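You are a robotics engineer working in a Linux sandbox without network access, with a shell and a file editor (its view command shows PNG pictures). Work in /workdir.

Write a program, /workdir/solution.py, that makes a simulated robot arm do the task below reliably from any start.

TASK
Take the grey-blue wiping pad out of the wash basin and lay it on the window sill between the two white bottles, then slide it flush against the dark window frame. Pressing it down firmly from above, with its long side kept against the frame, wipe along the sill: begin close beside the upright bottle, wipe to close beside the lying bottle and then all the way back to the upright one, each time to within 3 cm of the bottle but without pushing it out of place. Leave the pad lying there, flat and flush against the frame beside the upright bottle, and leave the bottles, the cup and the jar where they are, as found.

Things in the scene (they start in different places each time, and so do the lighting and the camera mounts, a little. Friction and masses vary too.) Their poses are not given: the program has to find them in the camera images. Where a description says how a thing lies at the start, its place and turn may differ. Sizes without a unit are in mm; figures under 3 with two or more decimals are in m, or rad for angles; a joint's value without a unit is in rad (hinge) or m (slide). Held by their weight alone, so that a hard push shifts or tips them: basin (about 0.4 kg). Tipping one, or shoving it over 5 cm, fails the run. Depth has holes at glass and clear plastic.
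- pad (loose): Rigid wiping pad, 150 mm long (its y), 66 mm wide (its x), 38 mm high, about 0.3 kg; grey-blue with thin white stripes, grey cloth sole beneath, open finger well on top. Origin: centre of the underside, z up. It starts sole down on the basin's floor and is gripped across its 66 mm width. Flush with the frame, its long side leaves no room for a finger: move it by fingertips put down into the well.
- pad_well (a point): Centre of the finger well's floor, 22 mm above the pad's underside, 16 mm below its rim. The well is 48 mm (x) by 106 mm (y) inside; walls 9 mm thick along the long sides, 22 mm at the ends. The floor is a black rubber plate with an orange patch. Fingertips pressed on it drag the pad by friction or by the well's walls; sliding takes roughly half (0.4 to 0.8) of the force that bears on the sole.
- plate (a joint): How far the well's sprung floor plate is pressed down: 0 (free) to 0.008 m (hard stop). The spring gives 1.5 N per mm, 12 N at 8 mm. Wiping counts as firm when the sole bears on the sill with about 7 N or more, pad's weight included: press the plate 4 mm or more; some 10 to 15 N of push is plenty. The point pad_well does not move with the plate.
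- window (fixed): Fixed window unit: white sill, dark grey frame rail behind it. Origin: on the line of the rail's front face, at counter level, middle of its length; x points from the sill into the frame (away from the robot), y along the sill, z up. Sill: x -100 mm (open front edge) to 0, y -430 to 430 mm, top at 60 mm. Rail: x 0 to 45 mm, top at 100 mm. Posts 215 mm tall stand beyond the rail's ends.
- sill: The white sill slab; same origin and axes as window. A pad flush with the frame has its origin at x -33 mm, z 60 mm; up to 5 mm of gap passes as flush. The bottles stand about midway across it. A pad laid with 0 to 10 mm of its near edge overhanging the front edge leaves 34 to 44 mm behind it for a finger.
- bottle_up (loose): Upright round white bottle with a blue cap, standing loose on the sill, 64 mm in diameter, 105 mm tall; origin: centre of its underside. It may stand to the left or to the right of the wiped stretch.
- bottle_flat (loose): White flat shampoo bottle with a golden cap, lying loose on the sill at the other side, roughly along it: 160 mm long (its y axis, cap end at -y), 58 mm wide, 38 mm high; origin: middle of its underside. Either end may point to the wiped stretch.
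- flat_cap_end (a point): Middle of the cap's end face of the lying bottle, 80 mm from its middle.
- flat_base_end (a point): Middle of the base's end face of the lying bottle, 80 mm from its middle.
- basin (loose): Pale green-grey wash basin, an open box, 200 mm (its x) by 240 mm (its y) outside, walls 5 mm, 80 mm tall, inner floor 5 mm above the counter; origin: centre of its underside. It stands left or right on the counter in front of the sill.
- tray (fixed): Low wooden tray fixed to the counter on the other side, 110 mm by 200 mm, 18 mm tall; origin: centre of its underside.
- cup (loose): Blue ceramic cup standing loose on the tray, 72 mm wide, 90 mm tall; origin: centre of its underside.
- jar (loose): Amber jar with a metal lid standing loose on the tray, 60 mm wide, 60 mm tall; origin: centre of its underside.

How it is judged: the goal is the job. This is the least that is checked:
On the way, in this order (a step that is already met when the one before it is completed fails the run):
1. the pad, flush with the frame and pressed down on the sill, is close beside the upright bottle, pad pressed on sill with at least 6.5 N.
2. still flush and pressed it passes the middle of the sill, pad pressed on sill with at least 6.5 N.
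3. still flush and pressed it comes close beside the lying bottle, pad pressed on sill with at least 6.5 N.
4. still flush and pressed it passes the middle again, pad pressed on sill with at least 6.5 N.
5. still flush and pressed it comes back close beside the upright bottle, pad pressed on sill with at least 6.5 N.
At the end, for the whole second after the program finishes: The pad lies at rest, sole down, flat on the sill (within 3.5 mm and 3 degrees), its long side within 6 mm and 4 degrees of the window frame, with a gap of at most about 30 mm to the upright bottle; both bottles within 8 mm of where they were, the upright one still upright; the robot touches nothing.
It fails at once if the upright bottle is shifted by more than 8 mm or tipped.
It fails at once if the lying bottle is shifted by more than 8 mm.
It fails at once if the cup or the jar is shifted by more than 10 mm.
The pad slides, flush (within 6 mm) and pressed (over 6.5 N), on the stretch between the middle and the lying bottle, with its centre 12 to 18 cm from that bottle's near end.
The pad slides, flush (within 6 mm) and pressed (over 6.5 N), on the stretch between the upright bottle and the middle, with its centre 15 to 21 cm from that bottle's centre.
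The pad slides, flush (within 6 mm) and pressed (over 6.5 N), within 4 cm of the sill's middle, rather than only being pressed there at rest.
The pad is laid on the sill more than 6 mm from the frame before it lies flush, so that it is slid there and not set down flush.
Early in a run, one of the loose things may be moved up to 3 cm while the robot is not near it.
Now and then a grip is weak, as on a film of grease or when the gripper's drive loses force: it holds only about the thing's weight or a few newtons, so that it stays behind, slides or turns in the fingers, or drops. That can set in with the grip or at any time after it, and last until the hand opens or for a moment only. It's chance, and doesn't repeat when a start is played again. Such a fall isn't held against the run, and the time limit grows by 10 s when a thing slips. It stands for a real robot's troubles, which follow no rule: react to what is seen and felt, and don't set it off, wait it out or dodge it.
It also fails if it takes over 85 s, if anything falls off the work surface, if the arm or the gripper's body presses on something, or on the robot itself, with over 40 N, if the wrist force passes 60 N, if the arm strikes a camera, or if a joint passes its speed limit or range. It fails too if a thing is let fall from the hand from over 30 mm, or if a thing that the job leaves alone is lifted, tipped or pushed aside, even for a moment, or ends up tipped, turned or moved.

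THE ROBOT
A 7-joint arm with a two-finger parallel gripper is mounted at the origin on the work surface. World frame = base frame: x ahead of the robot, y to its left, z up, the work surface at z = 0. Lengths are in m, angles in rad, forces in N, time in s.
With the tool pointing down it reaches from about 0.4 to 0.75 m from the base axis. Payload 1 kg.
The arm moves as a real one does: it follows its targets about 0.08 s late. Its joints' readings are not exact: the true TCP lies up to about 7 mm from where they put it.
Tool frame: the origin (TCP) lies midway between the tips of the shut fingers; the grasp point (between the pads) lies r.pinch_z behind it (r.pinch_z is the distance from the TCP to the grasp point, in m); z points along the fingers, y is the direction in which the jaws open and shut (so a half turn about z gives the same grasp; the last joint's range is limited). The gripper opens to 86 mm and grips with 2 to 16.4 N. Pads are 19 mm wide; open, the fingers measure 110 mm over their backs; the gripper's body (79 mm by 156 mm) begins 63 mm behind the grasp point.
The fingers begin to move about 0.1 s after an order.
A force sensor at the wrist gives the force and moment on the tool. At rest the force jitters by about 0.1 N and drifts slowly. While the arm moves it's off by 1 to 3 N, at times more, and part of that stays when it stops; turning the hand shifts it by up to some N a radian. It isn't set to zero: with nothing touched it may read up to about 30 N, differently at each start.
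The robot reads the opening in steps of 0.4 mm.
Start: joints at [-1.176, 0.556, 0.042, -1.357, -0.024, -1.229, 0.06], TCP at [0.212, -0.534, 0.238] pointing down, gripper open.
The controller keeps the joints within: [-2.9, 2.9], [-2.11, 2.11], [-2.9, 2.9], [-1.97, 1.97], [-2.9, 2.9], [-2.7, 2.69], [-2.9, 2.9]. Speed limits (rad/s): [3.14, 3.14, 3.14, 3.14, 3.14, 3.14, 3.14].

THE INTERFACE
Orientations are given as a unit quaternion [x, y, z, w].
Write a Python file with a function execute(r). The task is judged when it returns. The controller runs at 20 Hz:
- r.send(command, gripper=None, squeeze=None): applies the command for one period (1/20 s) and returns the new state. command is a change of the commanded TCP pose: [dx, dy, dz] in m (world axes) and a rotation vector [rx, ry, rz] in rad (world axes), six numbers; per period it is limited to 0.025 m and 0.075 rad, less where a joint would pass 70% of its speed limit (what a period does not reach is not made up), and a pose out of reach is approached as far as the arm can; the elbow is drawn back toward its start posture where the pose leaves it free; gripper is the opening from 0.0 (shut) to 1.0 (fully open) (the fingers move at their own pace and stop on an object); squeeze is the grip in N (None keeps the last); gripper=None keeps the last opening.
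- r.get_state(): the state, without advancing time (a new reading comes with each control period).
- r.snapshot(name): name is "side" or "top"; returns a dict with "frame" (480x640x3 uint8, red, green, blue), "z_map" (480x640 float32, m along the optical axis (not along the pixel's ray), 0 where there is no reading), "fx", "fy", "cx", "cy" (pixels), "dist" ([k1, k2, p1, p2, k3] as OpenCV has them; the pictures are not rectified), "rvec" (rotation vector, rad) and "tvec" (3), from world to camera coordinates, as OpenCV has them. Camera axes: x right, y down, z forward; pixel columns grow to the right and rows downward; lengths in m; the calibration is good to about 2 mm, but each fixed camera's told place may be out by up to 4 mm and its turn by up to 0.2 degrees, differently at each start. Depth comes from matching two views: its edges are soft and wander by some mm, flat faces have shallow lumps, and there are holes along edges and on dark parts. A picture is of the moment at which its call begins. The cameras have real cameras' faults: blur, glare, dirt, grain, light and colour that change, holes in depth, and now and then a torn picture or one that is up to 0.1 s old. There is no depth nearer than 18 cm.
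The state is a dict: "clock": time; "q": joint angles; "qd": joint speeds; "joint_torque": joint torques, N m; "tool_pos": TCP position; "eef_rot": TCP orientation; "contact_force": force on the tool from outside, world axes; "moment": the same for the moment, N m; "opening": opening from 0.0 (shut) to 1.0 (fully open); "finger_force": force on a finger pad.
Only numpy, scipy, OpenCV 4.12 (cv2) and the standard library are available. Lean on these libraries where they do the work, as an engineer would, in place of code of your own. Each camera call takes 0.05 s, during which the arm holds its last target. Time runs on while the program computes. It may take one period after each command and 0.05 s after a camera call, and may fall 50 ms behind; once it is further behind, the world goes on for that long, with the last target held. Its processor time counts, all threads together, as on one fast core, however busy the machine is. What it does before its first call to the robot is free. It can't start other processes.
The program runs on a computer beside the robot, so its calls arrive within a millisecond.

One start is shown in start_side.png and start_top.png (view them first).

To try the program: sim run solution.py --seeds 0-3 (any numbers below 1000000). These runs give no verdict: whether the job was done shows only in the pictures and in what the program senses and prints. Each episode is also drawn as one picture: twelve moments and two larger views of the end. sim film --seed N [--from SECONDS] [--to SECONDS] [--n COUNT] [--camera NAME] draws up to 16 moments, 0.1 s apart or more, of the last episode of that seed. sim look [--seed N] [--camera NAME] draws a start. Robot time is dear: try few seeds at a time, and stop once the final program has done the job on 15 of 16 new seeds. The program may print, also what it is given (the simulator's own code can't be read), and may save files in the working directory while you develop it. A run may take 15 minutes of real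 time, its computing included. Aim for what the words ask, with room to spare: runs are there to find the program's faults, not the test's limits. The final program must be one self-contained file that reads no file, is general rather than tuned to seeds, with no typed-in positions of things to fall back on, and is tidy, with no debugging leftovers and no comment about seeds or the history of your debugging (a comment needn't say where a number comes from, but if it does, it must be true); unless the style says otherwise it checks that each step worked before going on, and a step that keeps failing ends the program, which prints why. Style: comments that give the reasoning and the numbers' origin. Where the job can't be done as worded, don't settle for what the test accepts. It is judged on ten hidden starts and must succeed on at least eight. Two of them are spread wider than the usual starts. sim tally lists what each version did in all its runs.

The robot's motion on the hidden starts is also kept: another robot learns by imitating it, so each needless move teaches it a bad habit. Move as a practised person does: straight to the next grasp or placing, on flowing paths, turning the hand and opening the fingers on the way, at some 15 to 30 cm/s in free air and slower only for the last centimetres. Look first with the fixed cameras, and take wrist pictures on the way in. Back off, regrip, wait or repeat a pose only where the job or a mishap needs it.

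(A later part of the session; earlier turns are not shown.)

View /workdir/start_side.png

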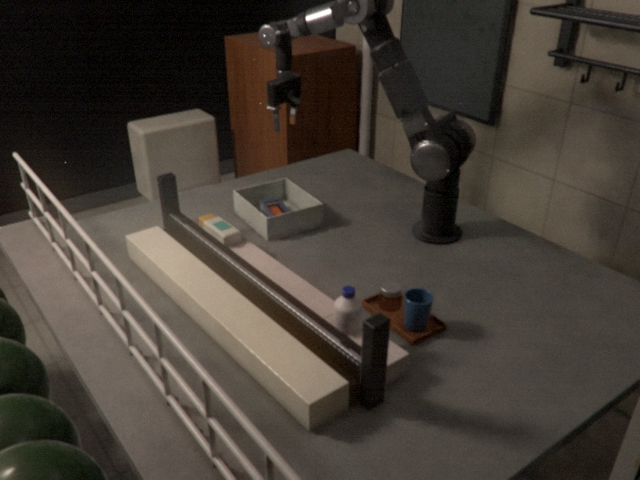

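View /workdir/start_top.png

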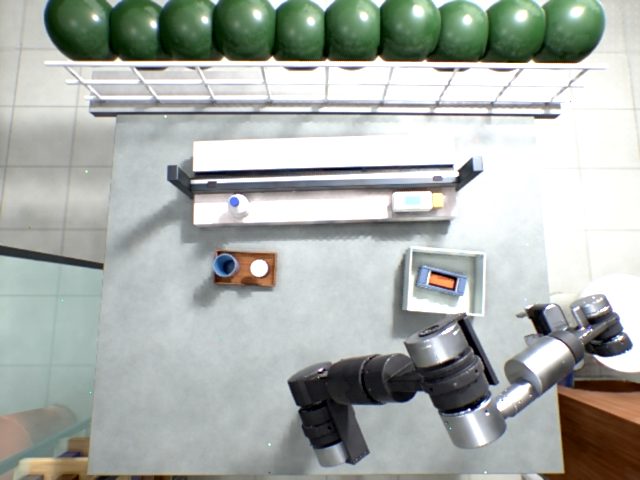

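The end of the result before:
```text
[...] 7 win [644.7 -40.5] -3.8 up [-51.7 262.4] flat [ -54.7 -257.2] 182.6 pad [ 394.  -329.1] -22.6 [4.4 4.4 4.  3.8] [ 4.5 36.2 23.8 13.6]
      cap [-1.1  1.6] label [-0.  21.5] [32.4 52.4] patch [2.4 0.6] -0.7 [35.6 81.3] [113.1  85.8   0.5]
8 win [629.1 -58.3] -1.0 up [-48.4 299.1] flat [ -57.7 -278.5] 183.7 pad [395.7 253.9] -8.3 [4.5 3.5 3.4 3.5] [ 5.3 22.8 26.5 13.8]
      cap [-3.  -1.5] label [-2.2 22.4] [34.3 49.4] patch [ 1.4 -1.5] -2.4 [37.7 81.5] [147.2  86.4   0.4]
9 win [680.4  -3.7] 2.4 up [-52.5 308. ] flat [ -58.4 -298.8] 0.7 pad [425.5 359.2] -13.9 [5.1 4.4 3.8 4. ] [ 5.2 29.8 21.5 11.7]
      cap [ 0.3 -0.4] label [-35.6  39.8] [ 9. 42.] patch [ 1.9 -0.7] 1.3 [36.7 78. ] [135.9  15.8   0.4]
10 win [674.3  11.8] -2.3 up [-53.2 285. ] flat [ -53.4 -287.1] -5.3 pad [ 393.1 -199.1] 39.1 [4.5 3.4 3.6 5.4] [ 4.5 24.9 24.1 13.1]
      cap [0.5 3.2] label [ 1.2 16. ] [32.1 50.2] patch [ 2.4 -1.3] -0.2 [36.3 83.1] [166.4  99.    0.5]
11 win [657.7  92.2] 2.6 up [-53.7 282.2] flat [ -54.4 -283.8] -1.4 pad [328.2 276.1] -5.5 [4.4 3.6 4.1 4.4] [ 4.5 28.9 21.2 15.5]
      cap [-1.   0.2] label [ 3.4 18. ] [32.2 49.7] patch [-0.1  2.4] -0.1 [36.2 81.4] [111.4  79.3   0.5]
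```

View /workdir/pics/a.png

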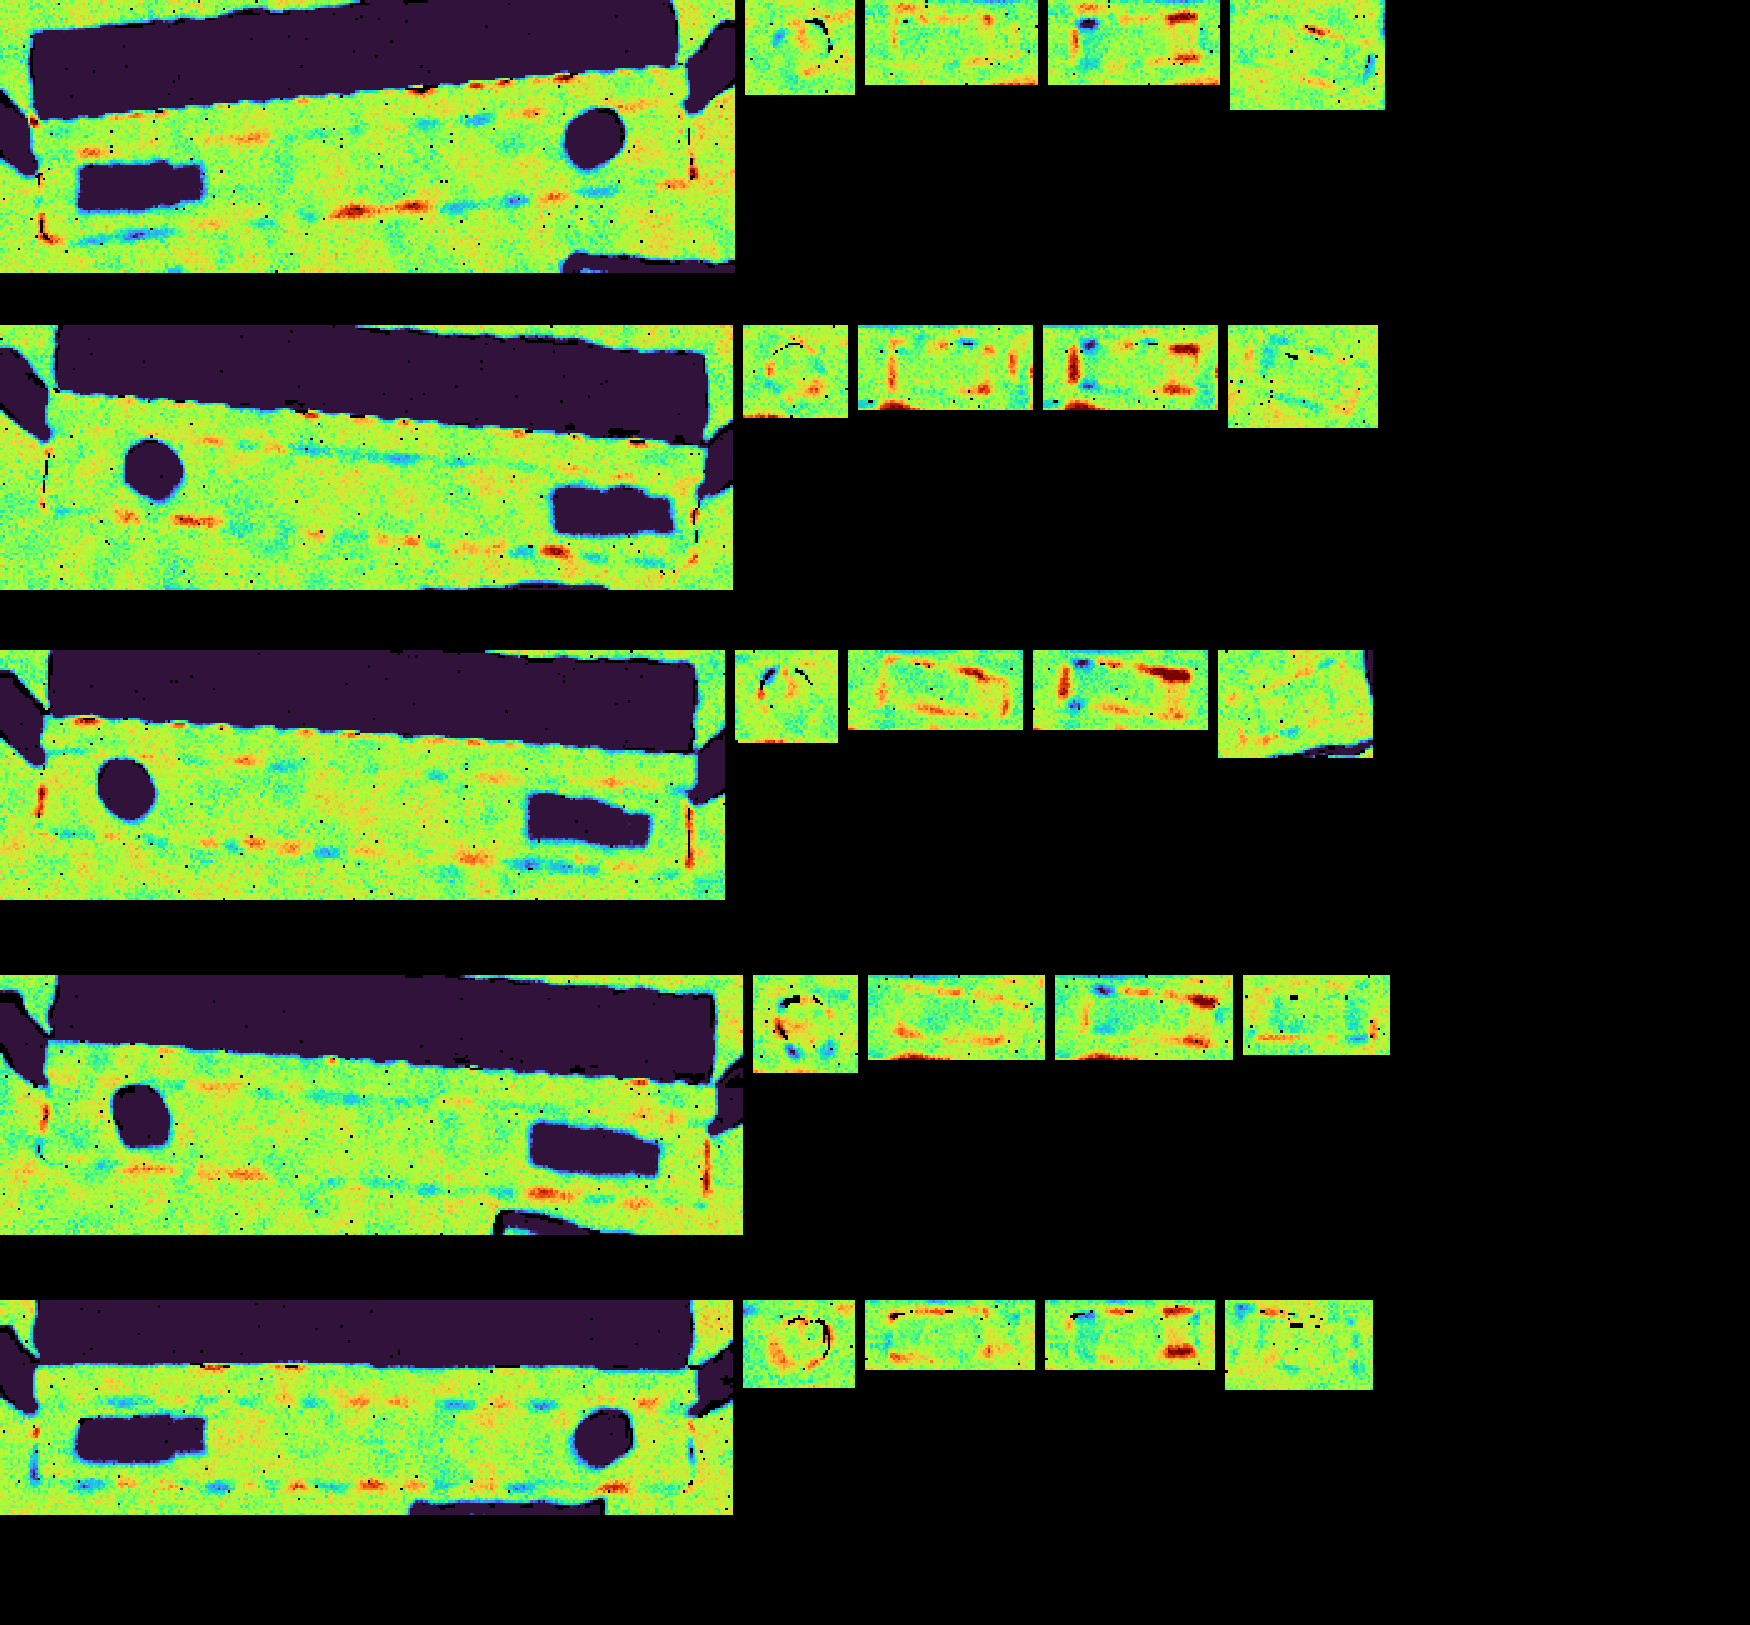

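```bash
cd /workdir; cat > dev/exp_body.py <<'E'
import pickle
def execute(r):
    log=[];shots=[]
    try: run(r,log,shots)
    finally: pickle.dump((log,shots),open('data/exp.pkl','wb'))
def run(r,log,shots):
    v=View('top',r.snapshot('top')); wp,wa,_=find_window(v); u,f=find_bottles(v,wp,wa); p=find_pad(v)
    print(wp,wa,u,f,p)
    s=r.get_state(); R0=Rotation.from_quat(s['eef_rot']); M=R0.as_matrix()
    cur=np.r_[s['tool_pos'],np.arctan2(M[1,0],M[0,0])]
    tag=['']
    def step(t,g=None,sq=None):
        nonlocal cur,s
        d=t-cur; s=r.send([*d[:3],0,0,d[3]],g,sq); cur=t.copy(); log.append((tag[0],cur.copy(),s))
    def move(t,T,g=None,stop=None):
        a=cur.copy(); t=np.array(t,float); n=int(T*20)
        for i in range(1,n+1):
            k=i/n; k=k*k*(3-2*k) if stop is None else k; step(a+(t-a)*k,g)
            if stop and stop(): return
    def hold(n,g=None,sq=None):
        for _ in range(n): step(cur,g,sq)
    def snap(n): shots.append((n,s,r.snapshot('top'),r.snapshot('side')))
    W=lambda x,y,z:wp+rotz(wa)@[x,y,z]
    snap('start'); hold(4)
    tag[0]='appr'; yaw=p[1]-np.pi/2
    move([*p[0][:2],.12,yaw],1.6); hold(4); snap('above')
    tag[0]='down'; move([*p[0][:2],.02,yaw],1.0); hold(4); tag[0]='close'; hold(14,0,16.4); snap('grasp')
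    tag[0]='lift'; move([*p[0][:2],.13,yaw],.9); hold(4); snap('lifted')
    L=lambda q:rotz(wa).T@(q-wp)
    yu=L(u[0])[1]; sg=np.sign(yu); yf=L(f[0])[1]
    y0=yu-sg*(.032+.075+.04); yaw=wa-np.pi/2
    tag[0]='carry'; move([*W(-.14,y0,.13),yaw],1.5); move([*W(-.068,y0,.10),yaw],.8); hold(4); snap('carry')
    f0=s['contact_force'].copy(); tag[0]='place'
    move([*W(-.068,y0,.06),yaw],1.6,stop=lambda:s['contact_force'][2]-f0[2]>5); hold(4); snap('placed')
    tag[0]='open'; hold(8,1); move([*W(-.068,y0,.115),yaw],.6); snap('up')
    tag[0]='turn'; move([*W(-.068,y0,.115),wa],1.6,g=.5); hold(3); snap('turned')
    f0=s['contact_force'].copy(); tag[0]='dip'
    move([*W(-.068,y0,.065),wa],1.7,stop=lambda:s['contact_force'][2]-f0[2]>2); hold(3)
    tag[0]='spread'; hold(14,1); snap('spread')
    tag[0]='press'; move([*W(-.068,y0,.06),wa],1.5,stop=lambda:s['contact_force'][2]-f0[2]>11); hold(4)
    z=cur[2]; tag[0]='flush'
    move([*W(-.015,y0,z),wa],2.5,stop=lambda:s['contact_force'][0]-f0[0]<-14); hold(4); snap('flush')
    x=L(cur[:3])[0]-.001; tag[0]='wipe'
    move([*W(x,0,z),wa],1.5); snap('mid'); move([*W(x,yf+sg*.175,z),wa],1.5); hold(4); snap('flat')
    tag[0]='back'; move([*W(x,yu-sg*.125,z),wa],3); hold(4); snap('back')
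    tag[0]='off'; hold(5,.7); move([*cur[:2],.2,wa],.8); snap('end')
E
cat dev/perc.py dev/exp_body.py > dev/exp.py; sim run dev/exp.py --seeds 3
cat > dev/show.py <<'E'
import pickle,numpy as np
from scipy.spatial.transform import Rotation
np.set_printoptions(linewidth=250,precision=1,suppress=True)
log,shots=pickle.load(open('data/exp.pkl','rb'))
f0=log[0][2]['contact_force']
for i,(t,c,s) in enumerate(log):
    if t in('appr','carry','turn','wipe','back','down','lift','off') and i%4: continue
    if i%2 and t not in('close','spread'): continue
    M=Rotation.from_quat(s['eef_rot']).as_matrix()
    print('%5.2f'%s['clock'],t,c[:3]*1000,(s['tool_pos']-c[:3])*1000,'tilt',np.degrees(M[:2,2]),'F',s['contact_force']-f0,'o %.1f ff %.1f'%(s['opening']*86,s['finger_force']))
for n,s,_,_ in shots: print(n,np.round(s['q'],2).tolist(),np.round(s['moment'],3).tolist())
E
python3 dev/show.py; ls pics
```

```text
seed 3: ran (27.34 s, 0.14 s of it while the program computed)
  peaks (forces smoothed over 0.04 s; joint_speed as a share of its limit): {'wrist_N': 27.85, 'joint_speed': 0.42}
  printed:
    [ 0.6602337  -0.08156362  0.        ] 0.01262242113797848 (array([ 0.61193924, -0.37964982,  0.06      ]), np.float64(-1.531147749796256), np.float64(0.0035862943945286405)) (array([0.60376581, 0.20531614, 0.06      ]), np.float64(0.09233632633060097), np.float64(0.0034756536224684457)) (array([ 0.43010494, -0.26241649,  0.005     ]), np.float64(-0.11529418618899591), np.float64(0.003211031275929557))
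seed 3 drawn, picture: /workdir/pics/film_13_3.png
1 run
 0.28  [ 212.  -530.6  235.5] [-0.3 -0.1 -0. ] tilt [-0.1  0.5] F [0. 0. 0.] o 86.1 ff 0.0
 0.38  [ 212.  -530.6  235.5] [ 0.  0. -0.] tilt [-0.1  0.5] F [ 0.5 -0.2  0.1] o 86.1 ff 0.0
 0.47 appr [ 212.6 -529.8  235.1] [-0.9 -0.8  0.3] tilt [-0.1  0.5] F [ 0.5 -0.4  0.2] o 86.1 ff 0.0
 0.68 appr [ 226.3 -513.   227.9] [ -7.5 -11.8   5.9] tilt [-0.1  0. ] F [-0.2 -0.1  0.4] o 86.1 ff 0.0
 0.88 appr [ 254.  -478.9  213.2] [-10.7 -16.5   8.3] tilt [-0.   0.1] F [1.1 0.4 0. ] o 86.1 ff 0.0
 1.07 appr [ 290.7 -433.8  193.8] [-12.5 -19.2  10. ] tilt [0. 0.] F [ 0.3 -0.2 -1. ] o 86.1 ff 0.0
 1.27 appr [ 331.3 -383.9  172.3] [-12.7 -19.8  10.7] tilt [0. 0.] F [ 0.3 -0.2 -0.5] o 86.1 ff 0.0
 1.48 appr [ 370.5 -335.7  151.6] [-10.5 -19.1  14.8] tilt [ 0.5 -0.3] F [ 2.  -0.4  0.3] o 86.1 ff 0.0
 1.68 appr [ 403.4 -295.3  134.2] [ -7.5 -15.   13.1] tilt [ 0.5 -0.2] F [ 1.6 -0.7  0.3] o 86.1 ff 0.0
 1.88 appr [ 424.7 -269.   122.9] [-2.8 -8.9 10.5] tilt [ 0.5 -0.1] F [ 1.4 -0.7 -1. ] o 86.1 ff 0.0
 2.08 appr [ 430.1 -262.4  120. ] [ 1.8 -1.7  6.3] tilt [ 0.3 -0. ] F [ 0.8  0.4 -0.1] o 86.1 ff 0.0
 2.38 down [ 430.1 -262.4  119.3] [-0.2 -3.3  4.2] tilt [0. 0.] F [ 0.4 -0.5  0.1] o 86.1 ff 0.0
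 2.58 down [ 430.1 -262.4  104.4] [ 2.  -5.  11.3] tilt [ 0.2 -0.2] F [ 0.5 -0.7  0.2] o 86.1 ff 0.0
 2.77 down [ 430.1 -262.4   77.5] [-0.8 -5.9 12.9] tilt [-0.1 -0.2] F [ 1.  -0.9  0.4] o 86.1 ff 0.0
 2.98 down [ 430.1 -262.4   48.2] [-0.9 -5.7 12.2] tilt [-0.1 -0.2] F [ 0.7 -0.9 -0.5] o 86.1 ff 0.0
 3.17 down [ 430.1 -262.4   26.1] [-0.9 -5.   8.3] tilt [-0.1 -0.1] F [ 0.3  0.4 -0.6] o 86.1 ff 0.0
 3.38 down [ 430.1 -262.4   20. ] [-0.5 -4.1  2.5] tilt [-0.1  0. ] F [ 0.6 -0.6 -0.4] o 86.1 ff 0.0
 3.58 close [ 430.1 -262.4   20. ] [-0.2 -3.9  2.5] tilt [-0.1  0. ] F [ 0.1 -0.3 -0.2] o 86.1 ff 0.0
 3.62 close [ 430.1 -262.4   20. ] [ 0.3 -4.1  2.7] tilt [ 0. -0.] F [ 0.7 -0.7 -0.1] o 86.1 ff 0.0
 3.67 close [ 430.1 -262.4   20. ] [ 0.3 -4.   2.7] tilt [-0. -0.] F [ 0.6 -0.7 -0. ] o 82.2 ff 0.0
 3.73 close [ 430.1 -262.4   20. ] [ 0.  -3.7  2.5] tilt [-0.  0.] F [ 0.3 -0.1 -0.1] o 74.7 ff 0.0
 3.77 close [ 430.1 -262.4   20. ] [-1.2 -3.5  2.4] tilt [-0.2  0.1] F [-2.2  0.2  2.5] o 66.4 ff 7.3
 3.83 close [ 430.1 -262.4   20. ] [-0.8 -3.7  2.4] tilt [-0.1  0.1] F [ 0.1 -0.3  2. ] o 66.4 ff 16.4
 3.88 close [ 430.1 -262.4   20. ] [-0.8 -3.7  2.4] tilt [-0.1  0. ] F [ 0.2 -0.6 -0.4] o 66.4 ff 16.4
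 3.92 close [ 430.1 -262.4   20. ] [-0.8 -3.7  2.4] tilt [-0.1  0.1] F [0.4 0.2 1.4] o 66.4 ff 16.4
 3.98 close [ 430.1 -262.4   20. ] [-0.8 -3.7  2.4] tilt [-0.1  0.1] F [ 0.1 -0.4  0.6] o 66.4 ff 16.4
 4.03 close [ 430.1 -262.4   20. ] [-0.8 -3.7  2.4] tilt [-0.1  0.1] F [ 0.2 -0.2  0.8] o 66.4 ff 16.4
 4.08 close [ 430.1 -262.4   20. ] [-0.8 -3.7  2.4] tilt [-0.1  0.1] F [-0.3 -0.6  0.9] o 66.4 ff 16.4
 4.12 close [ 430.1 -262.4   20. ] [-0.8 -3.6  2.4] tilt [-0.1  0.1] F [-0.2 -0.5  1. ] o 66.4 ff 16.4
 4.17 close [ 430.1 -262.4   20. ] [-0.8 -3.6  2.4] tilt [-0.1  0.1] F [-0.3 -0.7  1.2] o 66.4 ff 16.4
 4.22 close [ 430.1 -262.4   20. ] [-0.8 -3.6  2.4] tilt [-0.1  0.1] F [-0.2 -0.5  1.1] o 66.4 ff 16.4
 4.47 lift [ 430.1 -262.4   28.1] [-0.6 -3.1 -5.4] tilt [-0.1  0.1] F [ 1.3 -0.5 -4.7] o 66.4 ff 16.4
 4.67 lift [ 430.1 -262.4   57. ] [ -2.4  -0.9 -11.2] tilt [-0.2  0.5] F [ 0.6 -0.6 -3.8] o 66.4 ff 16.4
 4.88 lift [ 430.1 -262.4   93. ] [ -0.8  -0.5 -11.3] tilt [-0.   0.5] F [ 0.8  0.8 -4.4] o 66.4 ff 16.4
 5.08 lift [ 430.1 -262.4  121.9] [-0.5 -1.1 -6.6] tilt [0.1 0.4] F [ 1.6 -1.3 -3.1] o 66.4 ff 16.4
 5.28 lift [ 430.1 -262.4  130. ] [-0.1 -3.2  2.4] tilt [0.1 0.1] F [ 0.8 -0.6 -3. ] o 66.4 ff 16.4
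 5.58 carry [ 430.4 -262.3  130. ] [-0.5 -3.4  2.9] tilt [-0.   0.1] F [ 0.5 -0.5 -3.7] o 66.4 ff 16.4
 5.78 carry [ 436.9 -260.3  130. ] [-3.9 -6.2  5.1] tilt [ 0.1 -0.2] F [ 0.8 -0.7 -3.9] o 66.4 ff 16.4
 5.97 carry [ 450.  -256.2  130. ] [-5.6 -7.1  5. ] tilt [ 0.1 -0.2] F [ 0.7  0.1 -3.8] o 66.4 ff 16.4
 6.17 carry [ 467.  -250.9  130. ] [-5.8 -6.1  3.4] tilt [ 0.  -0.1] F [ 0.2 -1.3 -3.5] o 66.4 ff 16.4
 6.38 carry [ 485.3 -245.2  130. ] [-5.7 -5.6  2.9] tilt [-0.  0.] F [ 0.4  0.  -4.3] o 66.4 ff 16.4
 6.58 carry [ 502.3 -240.   130. ] [-5.  -5.3  2.8] tilt [-0.  0.] F [ 0.5 -0.2 -3.4] o 66.4 ff 16.4
 6.78 carry [ 515.3 -235.9  130. ] [-3.4 -4.8  2.7] tilt [-0.  0.] F [ 1.1  0.2 -3.5] o 66.4 ff 16.4
 6.97 carry [ 521.8 -233.9  130. ] [-1.1 -4.1  2.8] tilt [-0.  0.] F [ 0.8 -0.1 -3.8] o 66.4 ff 16.4
 7.17 carry [ 528.8 -233.7  127.2] [-5.1 -4.5  5.3] tilt [-0.1 -0. ] F [-0.9 -0.6 -3.5] o 66.4 ff 16.4
 7.38 carry [ 551.4 -233.4  117.8] [-8.2 -3.9  6.5] tilt [-0.  0.] F [ 0.1 -0.3 -3.3] o 66.4 ff 16.4
 7.58 carry [ 577.4 -233.1  107. ] [-7.8 -3.6  5.3] tilt [-0.   0.1] F [ 0.7 -0.4 -3.9] o 66.4 ff 16.4
 7.78 carry [ 593.3 -232.9  100.3] [-2.9 -2.8  2.1] tilt [-0.1  0.1] F [ 0.8 -1.2 -4.2] o 66.4 ff 16.4
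 7.97 carry [ 594.1 -232.9  100. ] [-0.2 -3.7  2. ] tilt [-0.1  0. ] F [ 0.1 -0.2 -3.4] o 66.4 ff 16.4
 8.18 place [ 594.1 -232.9   98.8] [ 0.3 -3.5  3.1] tilt [-0.1  0. ] F [ 1.2 -0.7 -3.7] o 66.4 ff 16.4
 8.28 place [ 594.1 -232.9   96.2] [-0.  -3.4  5. ] tilt [-0.1  0. ] F [-0.5 -0.1 -3.9] o 66.4 ff 16.4
 8.38 place [ 594.1 -232.9   93.8] [ 2.9 -3.9  8. ] tilt [ 0.4 -0.1] F [ 0.6 -0.5 -2.9] o 66.4 ff 16.4
 8.47 place [ 594.1 -232.9   91.2] [ 3.2 -4.3  8. ] tilt [ 0.4 -0.2] F [ 1.1 -0.8 -3. ] o 66.4 ff 16.4
 8.57 place [ 594.1 -232.9   88.8] [ 1.3 -3.5  6. ] tilt [ 0.1 -0. ] F [ 0.8 -0.4 -3.8] o 66.4 ff 16.4
 8.68 place [ 594.1 -232.9   86.3] [ 1.1 -3.2  5.4] tilt [ 0.1 -0. ] F [ 0.7 -0.1 -3.5] o 66.4 ff 16.4
 8.78 place [ 594.1 -232.9   83.8] [ 0.8 -3.5  5.2] tilt [ 0.1 -0. ] F [ 0.3 -0.2 -3.6] o 66.4 ff 16.4
 8.88 place [ 594.1 -232.9   81.2] [ 0.7 -3.1  4.9] tilt [ 0. -0.] F [ 0.3 -0.7 -3.7] o 66.4 ff 16.4
 8.97 place [ 594.1 -232.9   78.8] [ 0.8 -2.8  4.7] tilt [0. 0.] F [ 1.1 -0.6 -3.5] o 66.4 ff 16.4
 9.07 place [ 594.1 -232.9   76.2] [ 0.7 -2.8  4.6] tilt [0. 0.] F [ 0.8  0.2 -3.7] o 66.4 ff 16.4
 9.18 place [ 594.1 -232.9   73.8] [ 0.4 -3.5  4.6] tilt [0. 0.] F [ 0.6 -0.5 -3.3] o 66.4 ff 16.4
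 9.28 place [ 594.1 -232.9   71.3] [ 0.6 -3.9  5.7] tilt [ 0. -0.] F [-0.1 -0.3  0.4] o 66.4 ff 16.4
 9.38 place [ 594.1 -232.9   70. ] [ 0.6 -3.9  6.8] tilt [ 0.  -0.1] F [-1.6  1.8  8.9] o 66.4 ff 16.4
 9.47 place [ 594.1 -232.9   70. ] [ 0.6 -4.   6.8] tilt [ 0.  -0.1] F [-1.9  1.9  9.8] o 66.4 ff 16.4
 9.68 open [ 594.1 -232.9   70. ] [ 0.6 -3.9  6.8] tilt [ 0.  -0.1] F [-1.8  1.8  9.7] o 66.4 ff 16.4
 9.78 open [ 594.1 -232.9   70. ] [ 2.4 -4.7  5.4] tilt [ 0.4 -0.2] F [ 1.  -0.6  0.6] o 70.3 ff 0.0
 9.88 open [ 594.1 -232.9   70. ] [ 0.4 -4.4  3.2] tilt [ 0.1 -0. ] F [-0.1 -0.5 -0.3] o 82.9 ff 0.0
 9.97 open [ 594.1 -232.9   70. ] [ 0.6 -4.6  3.5] tilt [ 0.1 -0.1] F [ 0.1 -0.2 -0.1] o 85.8 ff 0.0
10.07 open [ 594.1 -232.9   70.9] [ 0.7 -4.3  2.4] tilt [ 0.1 -0.1] F [ 0.5 -0.1 -0.1] o 85.8 ff 0.0
10.18 open [ 594.1 -232.9   77. ] [-0.3 -3.3 -3.7] tilt [-0.1  0.1] F [ 0.5 -0.4  0.1] o 86.1 ff 0.0
10.28 open [ 594.1 -232.9   86.9] [ -4.8  -1.6 -11.7] tilt [-0.9  0.4] F [ 0.7 -0.6 -1.4] o 86.1 ff 0.0
10.38 open [ 594.1 -232.9   98.1] [-3.3 -2.9 -9.7] tilt [-0.6  0.2] F [ 0.4  0.4 -0.2] o 86.1 ff 0.0
10.47 open [ 594.1 -232.9  108. ] [-0.8 -3.9 -4.7] tilt [-0.1  0. ] F [ 0.2 -0.5 -0.2] o 86.1 ff 0.0
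10.57 open [ 594.1 -232.9  114.1] [-0.2 -4.  -0.7] tilt [-0. -0.] F [ 0.4 -0.2 -0.1] o 86.1 ff 0.0
10.88 turn [ 594.1 -232.9  115. ] [ 0.6 -3.7  3.3] tilt [0. 0.] F [ 0.7 -0.5  0.1] o 82.2 ff 0.0
11.07 turn [ 594.1 -232.9  115. ] [ 2.7 -4.8  4.7] tilt [ 0.3 -0.1] F [ 0.3  0.1 -0.5] o 48.8 ff 0.0
11.28 turn [ 594.1 -232.9  115. ] [ 2.  -4.7  4.5] tilt [ 0.1 -0. ] F [ 0.3  0.1 -0.6] o 43.1 ff 0.0
11.47 turn [ 594.1 -232.9  115. ] [ 1.8 -5.1  4.6] tilt [ 0.1 -0.1] F [-0.5  0.3 -0.4] o 43.1 ff 0.0
11.68 turn [ 594.1 -232.9  115. ] [ 1.7 -5.4  4.6] tilt [ 0.1 -0.1] F [-0.1 -0.4  0. ] o 43.1 ff 0.0
11.88 turn [ 594.1 -232.9  115. ] [ 2.  -5.7  4.7] tilt [ 0.2 -0.1] F [ 0.3  0.4 -0.1] o 43.1 ff 0.0
12.07 turn [ 594.1 -232.9  115. ] [ 2.3 -6.   4.7] tilt [ 0.3 -0.1] F [-0.3 -0.4 -0.5] o 43.1 ff 0.0
12.28 turn [ 594.1 -232.9  115. ] [ 2.5 -6.1  4.7] tilt [ 0.3 -0.1] F [-0.6  0.1  0.3] o 43.1 ff 0.0
12.47 turn [ 594.1 -232.9  115. ] [ 1.  -5.6  4.4] tilt [ 0.2 -0. ] F [-1.  -0.2 -0.2] o 43.1 ff 0.0
12.68 dip [ 594.1 -232.9  112.1] [-0.3 -4.8  6.9] tilt [ 0.  -0.1] F [-0.6  0.1 -0.2] o 43.1 ff 0.0
12.78 dip [ 594.1 -232.9  109.1] [ 0.6 -5.   9.1] tilt [ 0.3 -0.2] F [-0.1 -0.2  0.5] o 43.1 ff 0.0
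12.88 dip [ 594.1 -232.9  106.2] [ 0.1 -3.7  7.4] tilt [ 0.1 -0.1] F [-0.6  0.2 -0.2] o 43.1 ff 0.0
12.97 dip [ 594.1 -232.9  103.2] [-0.2 -3.6  6. ] tilt [ 0. -0.] F [-0.1  0.3 -0.1] o 43.1 ff 0.0
13.07 dip [ 594.1 -232.9  100.3] [-0.5 -3.5  5.1] tilt [-0.1  0. ] F [-0.7 -0.4 -0. ] o 43.1 ff 0.0
13.18 dip [ 594.1 -232.9   97.4] [-0.6 -3.3  4.7] tilt [-0.1  0. ] F [-0.2  0.1 -0.1] o 43.1 ff 0.0
13.28 dip [ 594.1 -232.9   94.4] [-0.7 -3.3  4.4] tilt [-0.1  0. ] F [-1.1 -0.7 -0.2] o 43.1 ff 0.0
13.38 dip [ 594.1 -232.9   91.5] [-0.1 -3.6  4.7] tilt [-0.  0.] F [-0.  -0.2  0.6] o 43.1 ff 0.0
13.47 dip [ 594.1 -232.9   88.5] [-0.  -3.7  4.8] tilt [-0.  0.] F [-0.4 -0.2  0. ] o 43.1 ff 0.0
13.57 dip [ 594.1 -232.9   85.6] [ 0.  -3.7  4.8] tilt [-0.  0.] F [-0.9  0.1 -0.6] o 43.1 ff 0.0
13.68 dip [ 594.1 -232.9   82.6] [ 0.1 -3.7  4.8] tilt [-0.  0.] F [-0.6 -0.2 -0.2] o 43.1 ff 0.0
13.78 dip [ 594.1 -232.9   79.7] [ 0.1 -3.7  4.8] tilt [-0.  0.] F [-0.7 -0.4  0.4] o 43.1 ff 0.0
13.88 dip [ 594.1 -232.9   76.8] [ 0.1 -3.8  4.8] tilt [-0.  0.] F [-0.8 -0.5 -0.2] o 43.1 ff 0.0
13.97 dip [ 594.1 -232.9   73.8] [ 0.2 -3.8  4.9] tilt [-0.  0.] F [-1.   0.4  0.9] o 43.1 ff 0.7
14.07 dip [ 594.1 -232.9   72.4] [ 0.2 -3.8  4.4] tilt [-0. -0.] F [-2.1  0.6  4.1] o 43.1 ff 2.1
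14.18 dip [ 594.1 -232.9   72.4] [ 0.2 -3.8  3.9] tilt [-0.  0.] F [-1.7  0.8  4.8] o 43.1 ff 2.4
14.22 spread [ 594.1 -232.9   72.4] [ 0.2 -3.8  4. ] tilt [ 0. -0.] F [-1.8  0.7  4.7] o 43.1 ff 2.3
14.28 spread [ 594.1 -232.9   72.4] [ 0.2 -3.8  3.9] tilt [ 0. -0.] F [-2.   1.   4.7] o 43.1 ff 2.4
14.32 spread [ 594.1 -232.9   72.4] [ 0.4 -5.5  4. ] tilt [ 0.  -0.2] F [-1.7 -2.1  4.6] o 47.0 ff 2.4
14.38 spread [ 594.1 -232.9   72.4] [ 0.8 -7.6  4.5] tilt [ 0.2 -0.3] F [-0.6 -2.3  4.6] o 54.2 ff 2.1
14.43 spread [ 594.1 -232.9   72.4] [ 1.  -5.2  4.6] tilt [0.2 0. ] F [-1.3  2.6  6.9] o 62.8 ff 4.7
14.47 spread [ 594.1 -232.9   72.4] [ 1.8 -2.1  4.6] tilt [0.2 0.1] F [-2.5  3.3  8.6] o 71.8 ff 4.6
14.53 spread [ 594.1 -232.9   72.4] [3.  0.  4.5] tilt [0.3 0.2] F [-1.1  3.8  7.3] o 80.0 ff 4.7
14.57 spread [ 594.1 -232.9   72.4] [ 3.5 -0.2  4.5] tilt [0.4 0.2] F [-0.7  2.9  7.2] o 84.0 ff 4.8
14.62 spread [ 594.1 -232.9   72.4] [ 3.4 -1.   4.5] tilt [0.4 0.1] F [-0.3  2.2  6.8] o 85.1 ff 4.7
14.68 spread [ 594.1 -232.9   72.4] [ 3.2 -1.5  4.5] tilt [0.4 0.1] F [-0.6  2.1  6.5] o 85.8 ff 4.8
14.72 spread [ 594.1 -232.9   72.4] [ 3.2 -1.4  4.5] tilt [0.4 0.1] F [-0.7  2.1  6.5] o 85.8 ff 4.5
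14.78 spread [ 594.1 -232.9   72.4] [ 3.2 -1.4  4.4] tilt [0.4 0.1] F [-0.5  2.3  6.8] o 85.8 ff 4.5
14.82 spread [ 594.1 -232.9   72.4] [ 3.2 -1.4  4.5] tilt [0.4 0.1] F [-0.6  2.6  6.8] o 85.8 ff 4.7
14.88 spread [ 594.1 -232.9   72.4] [ 3.2 -1.4  4.5] tilt [0.4 0.1] F [-0.7  2.2  6.6] o 85.8 ff 4.7
15.07 press [ 594.1 -232.9   71.5] [ 3.2 -1.4  5.3] tilt [0.4 0.1] F [-0.7  2.4  7.7] o 85.8 ff 4.9
15.18 press [ 594.1 -232.9   70.7] [ 3.2 -1.4  6. ] tilt [0.3 0.1] F [-1.4  3.   9.7] o 85.8 ff 5.1
15.28 press [ 594.1 -232.9   69.9] [ 3.3 -1.4  6.3] tilt [0.4 0.1] F [-1.8  3.1 10.5] o 85.8 ff 5.5
15.38 press [ 594.1 -232.9   69.5] [ 3.3 -1.4  6.2] tilt [0.3 0.1] F [-1.6  3.4 11.3] o 85.8 ff 5.9
15.47 press [ 594.1 -232.9   69.5] [ 3.3 -1.4  6. ] tilt [0.4 0.1] F [-1.8  3.1 11.1] o 85.8 ff 6.0
15.57 flush [ 595.2 -232.8   69.5] [ 2.3 -1.4  6. ] tilt [0.3 0.1] F [-1.8  3.  10.6] o 85.8 ff 6.0
15.68 flush [ 597.3 -232.8   69.5] [ 1.  -2.2  6. ] tilt [0.3 0. ] F [-3.1  2.8 11.5] o 85.8 ff 5.9
15.78 flush [ 599.4 -232.8   69.5] [ 0.2 -3.2  5.7] tilt [ 0.2 -0. ] F [-3.5  2.2 11.2] o 85.8 ff 5.9
15.88 flush [ 601.6 -232.8   69.5] [-0.4 -3.9  5.5] tilt [ 0.1 -0.1] F [-3.8  1.4 10.8] o 85.8 ff 5.8
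15.97 flush [ 603.7 -232.7   69.5] [-0.8 -4.5  5.4] tilt [ 0.1 -0.1] F [-3.7  0.8 10.6] o 85.8 ff 5.7
16.07 flush [ 605.8 -232.7   69.5] [-1.  -5.   5.4] tilt [ 0.1 -0.1] F [-4.6  0.9  9.8] o 85.8 ff 5.6
16.18 flush [ 607.9 -232.7   69.5] [-1.1 -5.4  5.3] tilt [ 0.1 -0.1] F [-3.9  0.2 10.1] o 85.8 ff 5.5
16.27 flush [ 610.  -232.7   69.5] [-1.1 -5.7  5.3] tilt [ 0.1 -0.2] F [-4.   0.3 10.4] o 85.8 ff 5.5
16.38 flush [ 612.2 -232.6   69.5] [-1.2 -5.8  5.3] tilt [ 0.1 -0.2] F [-4.1 -0.1 10.4] o 85.8 ff 5.4
16.48 flush [ 614.3 -232.6   69.5] [-1.2 -5.9  5.3] tilt [ 0.1 -0.2] F [-4.2  0.1 10.3] o 85.8 ff 5.4
16.57 flush [ 616.4 -232.6   69.5] [-1.2 -6.   5.3] tilt [ 0.1 -0.2] F [-4.   0.1 10.1] o 85.8 ff 5.4
16.68 flush [ 618.5 -232.6   69.5] [-1.2 -6.1  5.3] tilt [ 0.1 -0.2] F [-4.2 -0.1 10.1] o 85.8 ff 5.4
16.77 flush [ 620.6 -232.5   69.5] [-1.2 -6.1  5.3] tilt [ 0.1 -0.2] F [-3.9 -0.1  9.8] o 85.8 ff 5.4
16.88 flush [ 622.8 -232.5   69.5] [-1.2 -6.1  5.3] tilt [ 0.1 -0.2] F [-3.9  0.4  9.5] o 85.8 ff 5.4
16.98 flush [ 624.9 -232.5   69.5] [-1.2 -6.1  5.3] tilt [ 0.1 -0.2] F [-3.9  0.2 10.1] o 85.8 ff 5.4
17.07 flush [ 627.  -232.4   69.5] [-2.7 -6.2  5. ] tilt [-0.1 -0.2] F [-5.5  0.4 10.7] o 85.8 ff 5.6
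17.18 flush [ 629.1 -232.4   69.5] [-4.5 -6.2  4.6] tilt [-0.4 -0.1] F [-7.   0.8 11. ] o 85.8 ff 5.9
17.27 flush [ 631.2 -232.4   69.5] [-6.4 -6.2  4.2] tilt [-0.7 -0.1] F [-8.6  0.3 11.3] o 85.8 ff 6.2
17.38 flush [ 633.4 -232.4   69.5] [-8.3 -6.2  3.8] tilt [-0.9 -0. ] F [-10.    0.3  11.2] o 85.8 ff 5.8
17.48 flush [ 635.5 -232.3   69.5] [-9.8 -6.1  3. ] tilt [-1.2  0. ] F [-11.3   0.5  11.1] o 85.8 ff 5.8
17.57 flush [ 637.6 -232.3   69.5] [-11.5  -6.2   2.7] tilt [-1.4  0.1] F [-13.    1.1  11.5] o 86.1 ff 6.0
17.68 flush [ 639.7 -232.3   69.5] [-13.   -6.2   2.4] tilt [-1.6  0.1] F [-14.5   1.2  13. ] o 86.1 ff 6.6
17.77 flush [ 641.8 -232.3   69.5] [-13.9  -6.2   2.2] tilt [-1.8  0.2] F [-14.7   2.2  12.6] o 86.1 ff 7.0
17.88 flush [ 642.9 -232.2   69.5] [-14.2  -6.1   2.1] tilt [-1.9  0.2] F [-16.8   2.7  14.5] o 86.1 ff 8.2
17.98 flush [ 642.9 -232.2   69.5] [-14.2  -6.1   2.1] tilt [-2.   0.2] F [-16.9   2.6  14.1] o 86.1 ff 8.0
18.18 wipe [ 642.9 -231.8   69.5] [-14.2  -6.6   2.1] tilt [-2.   0.2] F [-16.8   2.6  13.8] o 86.1 ff 8.0
18.38 wipe [ 642.7 -221.1   69.5] [ -7.7 -16.8   2.9] tilt [-1.2 -0.4] F [-10.6  -3.1  10.8] o 86.1 ff 5.2
18.57 wipe [ 642.3 -199.8   69.5] [ -6.5 -27.5   2.5] tilt [-0.9 -0.9] F [-8.9 -6.9 13.2] o 85.8 ff 6.7
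18.77 wipe [ 641.7 -172.    69.5] [ -6.4 -27.6   2.4] tilt [-1.  -0.8] F [-10.1  -7.1  13.1] o 85.8 ff 6.7
18.98 wipe [ 641.2 -142.1   69.5] [ -6.4 -27.3   2.4] tilt [-1.1 -0.8] F [-10.5  -6.5  14.5] o 85.8 ff 6.9
19.18 wipe [ 640.6 -114.3   69.5] [ -6.4 -25.7   2.4] tilt [-1.2 -0.8] F [-11.1  -7.4  14.5] o 85.8 ff 7.2
19.38 wipe [640.2 -93.   69.5] [ -6.4 -22.5   2.3] tilt [-1.2 -0.8] F [-11.4  -7.5  14.9] o 85.8 ff 7.4
19.57 wipe [640.  -82.3  69.5] [ -6.5 -17.9   2.3] tilt [-1.3 -0.8] F [-11.2  -6.8  15.2] o 85.8 ff 7.5
19.88 wipe [640.  -78.7  69.5] [ -6.6 -18.6   2.3] tilt [-1.3 -0.8] F [-11.2  -7.   15.5] o 85.8 ff 7.7
20.07 wipe [639.8 -66.3  69.5] [ -6.7 -23.3   2.4] tilt [-1.3 -0.9] F [-11.6  -7.2  15. ] o 85.8 ff 7.7
20.27 wipe [639.6 -47.5  69.5] [ -6.7 -24.6   2.4] tilt [-1.3 -0.9] F [-12.1  -7.7  15.5] o 85.8 ff 7.8
20.48 wipe [639.3 -25.5  69.5] [ -6.8 -24.8   2.3] tilt [-1.4 -0.9] F [-12.3  -8.1  16.6] o 85.8 ff 8.1
20.68 wipe [639.   -3.6  69.5] [ -6.9 -24.1   2.3] tilt [-1.4 -1. ] F [-13.3  -8.6  16.9] o 85.8 ff 8.3
20.88 wipe [638.8  15.2  69.5] [ -7.  -22.3   2.3] tilt [-1.5 -1. ] F [-13.   -7.6  17.7] o 85.8 ff 8.6
21.07 wipe [638.6  27.6  69.5] [ -7.1 -19.3   2.3] tilt [-1.5 -1. ] F [-13.6  -8.   17.3] o 85.8 ff 8.6
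21.27 wipe [638.6  30.7  69.5] [ -7.2 -15.4   2.2] tilt [-1.5 -0.9] F [-13.   -7.9  17. ] o 85.8 ff 8.6
21.57 back [638.6  30.5  69.5] [ -7.2 -15.1   2.2] tilt [-1.5 -0.9] F [-13.1  -7.5  17.2] o 85.8 ff 8.5
21.77 back [638.6  25.1  69.5] [-7.2 -9.7  2.2] tilt [-1.5 -0.9] F [-12.9  -7.4  17.1] o 85.8 ff 8.5
21.98 back [638.8  13.4  69.5] [-7.3  1.8  2. ] tilt [-1.5 -0.2] F [-13.7   1.2  19.7] o 85.8 ff 9.8
22.18 back [639.   -3.6  69.5] [-6.7 15.6  1.9] tilt [-1.4  0.5] F [-13.8  10.4  22.7] o 85.8 ff 11.2
22.38 back [639.3 -24.9  69.5] [-6.6 14.9  1.9] tilt [-1.3  0.4] F [-12.9   9.8  21.3] o 85.8 ff 10.6
22.57 back [639.6 -49.6  69.5] [-6.4 15.   2. ] tilt [-1.1  0.5] F [-11.5   7.1  17.3] o 85.8 ff 8.5
22.77 back [639.9 -76.5  69.5] [-5.5 12.7  3. ] tilt [-0.8  0.4] F [-8.5  5.8 10.3] o 85.8 ff 5.1
22.98 back [ 640.3 -104.6   69.5] [-5.3 13.1  2.8] tilt [-0.8  0.4] F [-8.7  5.8 10.5] o 86.1 ff 5.2
23.18 back [ 640.6 -133.1   69.5] [-5.  12.5  2.8] tilt [-0.8  0.4] F [-8.6  4.6 10.7] o 86.1 ff 5.2
23.38 back [ 641.  -160.7   69.5] [-4.8 11.8  2.8] tilt [-0.8  0.4] F [-7.2  4.8 10.5] o 86.1 ff 5.2
23.57 back [ 641.3 -186.6   69.5] [-4.5 10.8  2.8] tilt [-0.8  0.4] F [-7.9  5.3  9.7] o 86.1 ff 5.1
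23.77 back [ 641.6 -209.7   69.5] [-4.3  9.5  2.9] tilt [-0.8  0.4] F [-7.5  4.9 10.5] o 86.1 ff 5.1
23.98 back [ 641.9 -229.    69.5] [-4.   7.8  2.8] tilt [-0.7  0.4] F [-7.9  4.8 10.4] o 86.1 ff 5.1
24.18 back [ 642.  -243.5   69.5] [-3.8  5.9  2.9] tilt [-0.7  0.4] F [-7.3  5.  10.2] o 86.1 ff 5.1
24.38 back [ 642.1 -252.2   69.5] [-3.7  3.7  2.8] tilt [-0.7  0.4] F [-7.   4.8 10.1] o 86.1 ff 5.1
24.57 back [ 642.2 -254.3   69.5] [-3.6  1.3  2.8] tilt [-0.7  0.4] F [-7.6  4.9 10.3] o 86.1 ff 5.1
24.88 off [ 642.2 -254.3   69.5] [-3.6  1.3  2.9] tilt [-0.7  0.4] F [-7.4  5.  10.1] o 86.1 ff 5.1
25.07 off [ 642.2 -254.3   69.5] [-2.9  0.7  3.2] tilt [-0.6  0.3] F [-6.6  4.   9.7] o 66.8 ff 8.1
25.27 off [ 642.2 -254.3   89.9] [ -2.9   0.2 -14.6] tilt [-0.8  0.3] F [-2.2  0.9  3.5] o 60.3 ff 4.5
25.48 off [ 642.2 -254.3  134.7] [ -1.1  -0.8 -22.4] tilt [-0.6  0.3] F [ 0.2 -0.4  0.7] o 60.3 ff 0.0
25.68 off [ 642.2 -254.3  179.6] [  0.1  -1.1 -18.4] tilt [-0.4  0.2] F [-0.  -0.7  1.2] o 60.3 ff 0.0
25.88 off [ 642.2 -254.3  200. ] [ 0.9 -1.5 -6.3] tilt [-0.3  0.2] F [-0.9  0.1  1.1] o 60.3 ff 0.0
start [-1.18, 0.56, 0.04, -1.37, -0.02, -1.23, 0.06] [-0.0, -0.027, 0.017]
above [-0.45, 0.58, -0.08, -1.71, 0.06, -0.85, 1.13] [-0.016, -0.001, 0.018]
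grasp [-0.47, 0.75, -0.06, -1.77, 0.07, -0.62, 1.12] [-0.018, 0.269, 0.015]
lifted [-0.46, 0.57, -0.07, -1.7, 0.05, -0.88, 1.14] [0.014, 0.066, 0.017]
carry [-0.37, 0.82, 0.06, -1.28, -0.05, -1.04, 1.25] [-0.069, -0.061, 0.019]
placed [-0.37, 0.85, 0.06, -1.3, -0.06, -0.99, 1.26] [0.506, 0.845, 0.002]
up [-0.38, 0.8, 0.07, -1.27, -0.06, -1.07, 1.26] [-0.003, -0.025, 0.036]
turned [-0.54, 0.75, 0.35, -1.36, -0.27, -1.07, -0.16] [0.02, 0.009, 0.005]
spread [-0.44, 0.83, 0.18, -1.34, -0.15, -0.98, -0.24] [0.431, -0.028, 0.015]
flush [-0.39, 0.93, 0.14, -1.14, -0.13, -1.12, -0.25] [0.413, 3.161, -0.052]
mid [-0.15, 0.86, 0.08, -1.29, -0.09, -1.02, -0.07] [-0.704, 2.166, 0.512]
flat [0.03, 0.85, 0.07, -1.31, -0.08, -1.01, 0.1] [-0.713, 2.496, 0.58]
back [-0.4, 0.95, 0.12, -1.09, -0.11, -1.12, -0.29] [0.962, 1.345, -0.042]
end [-0.41, 0.84, 0.15, -0.94, -0.11, -1.37, -0.29] [0.018, -0.008, 0.001]
a.png
all.png
b.png
film_13_3.png
```

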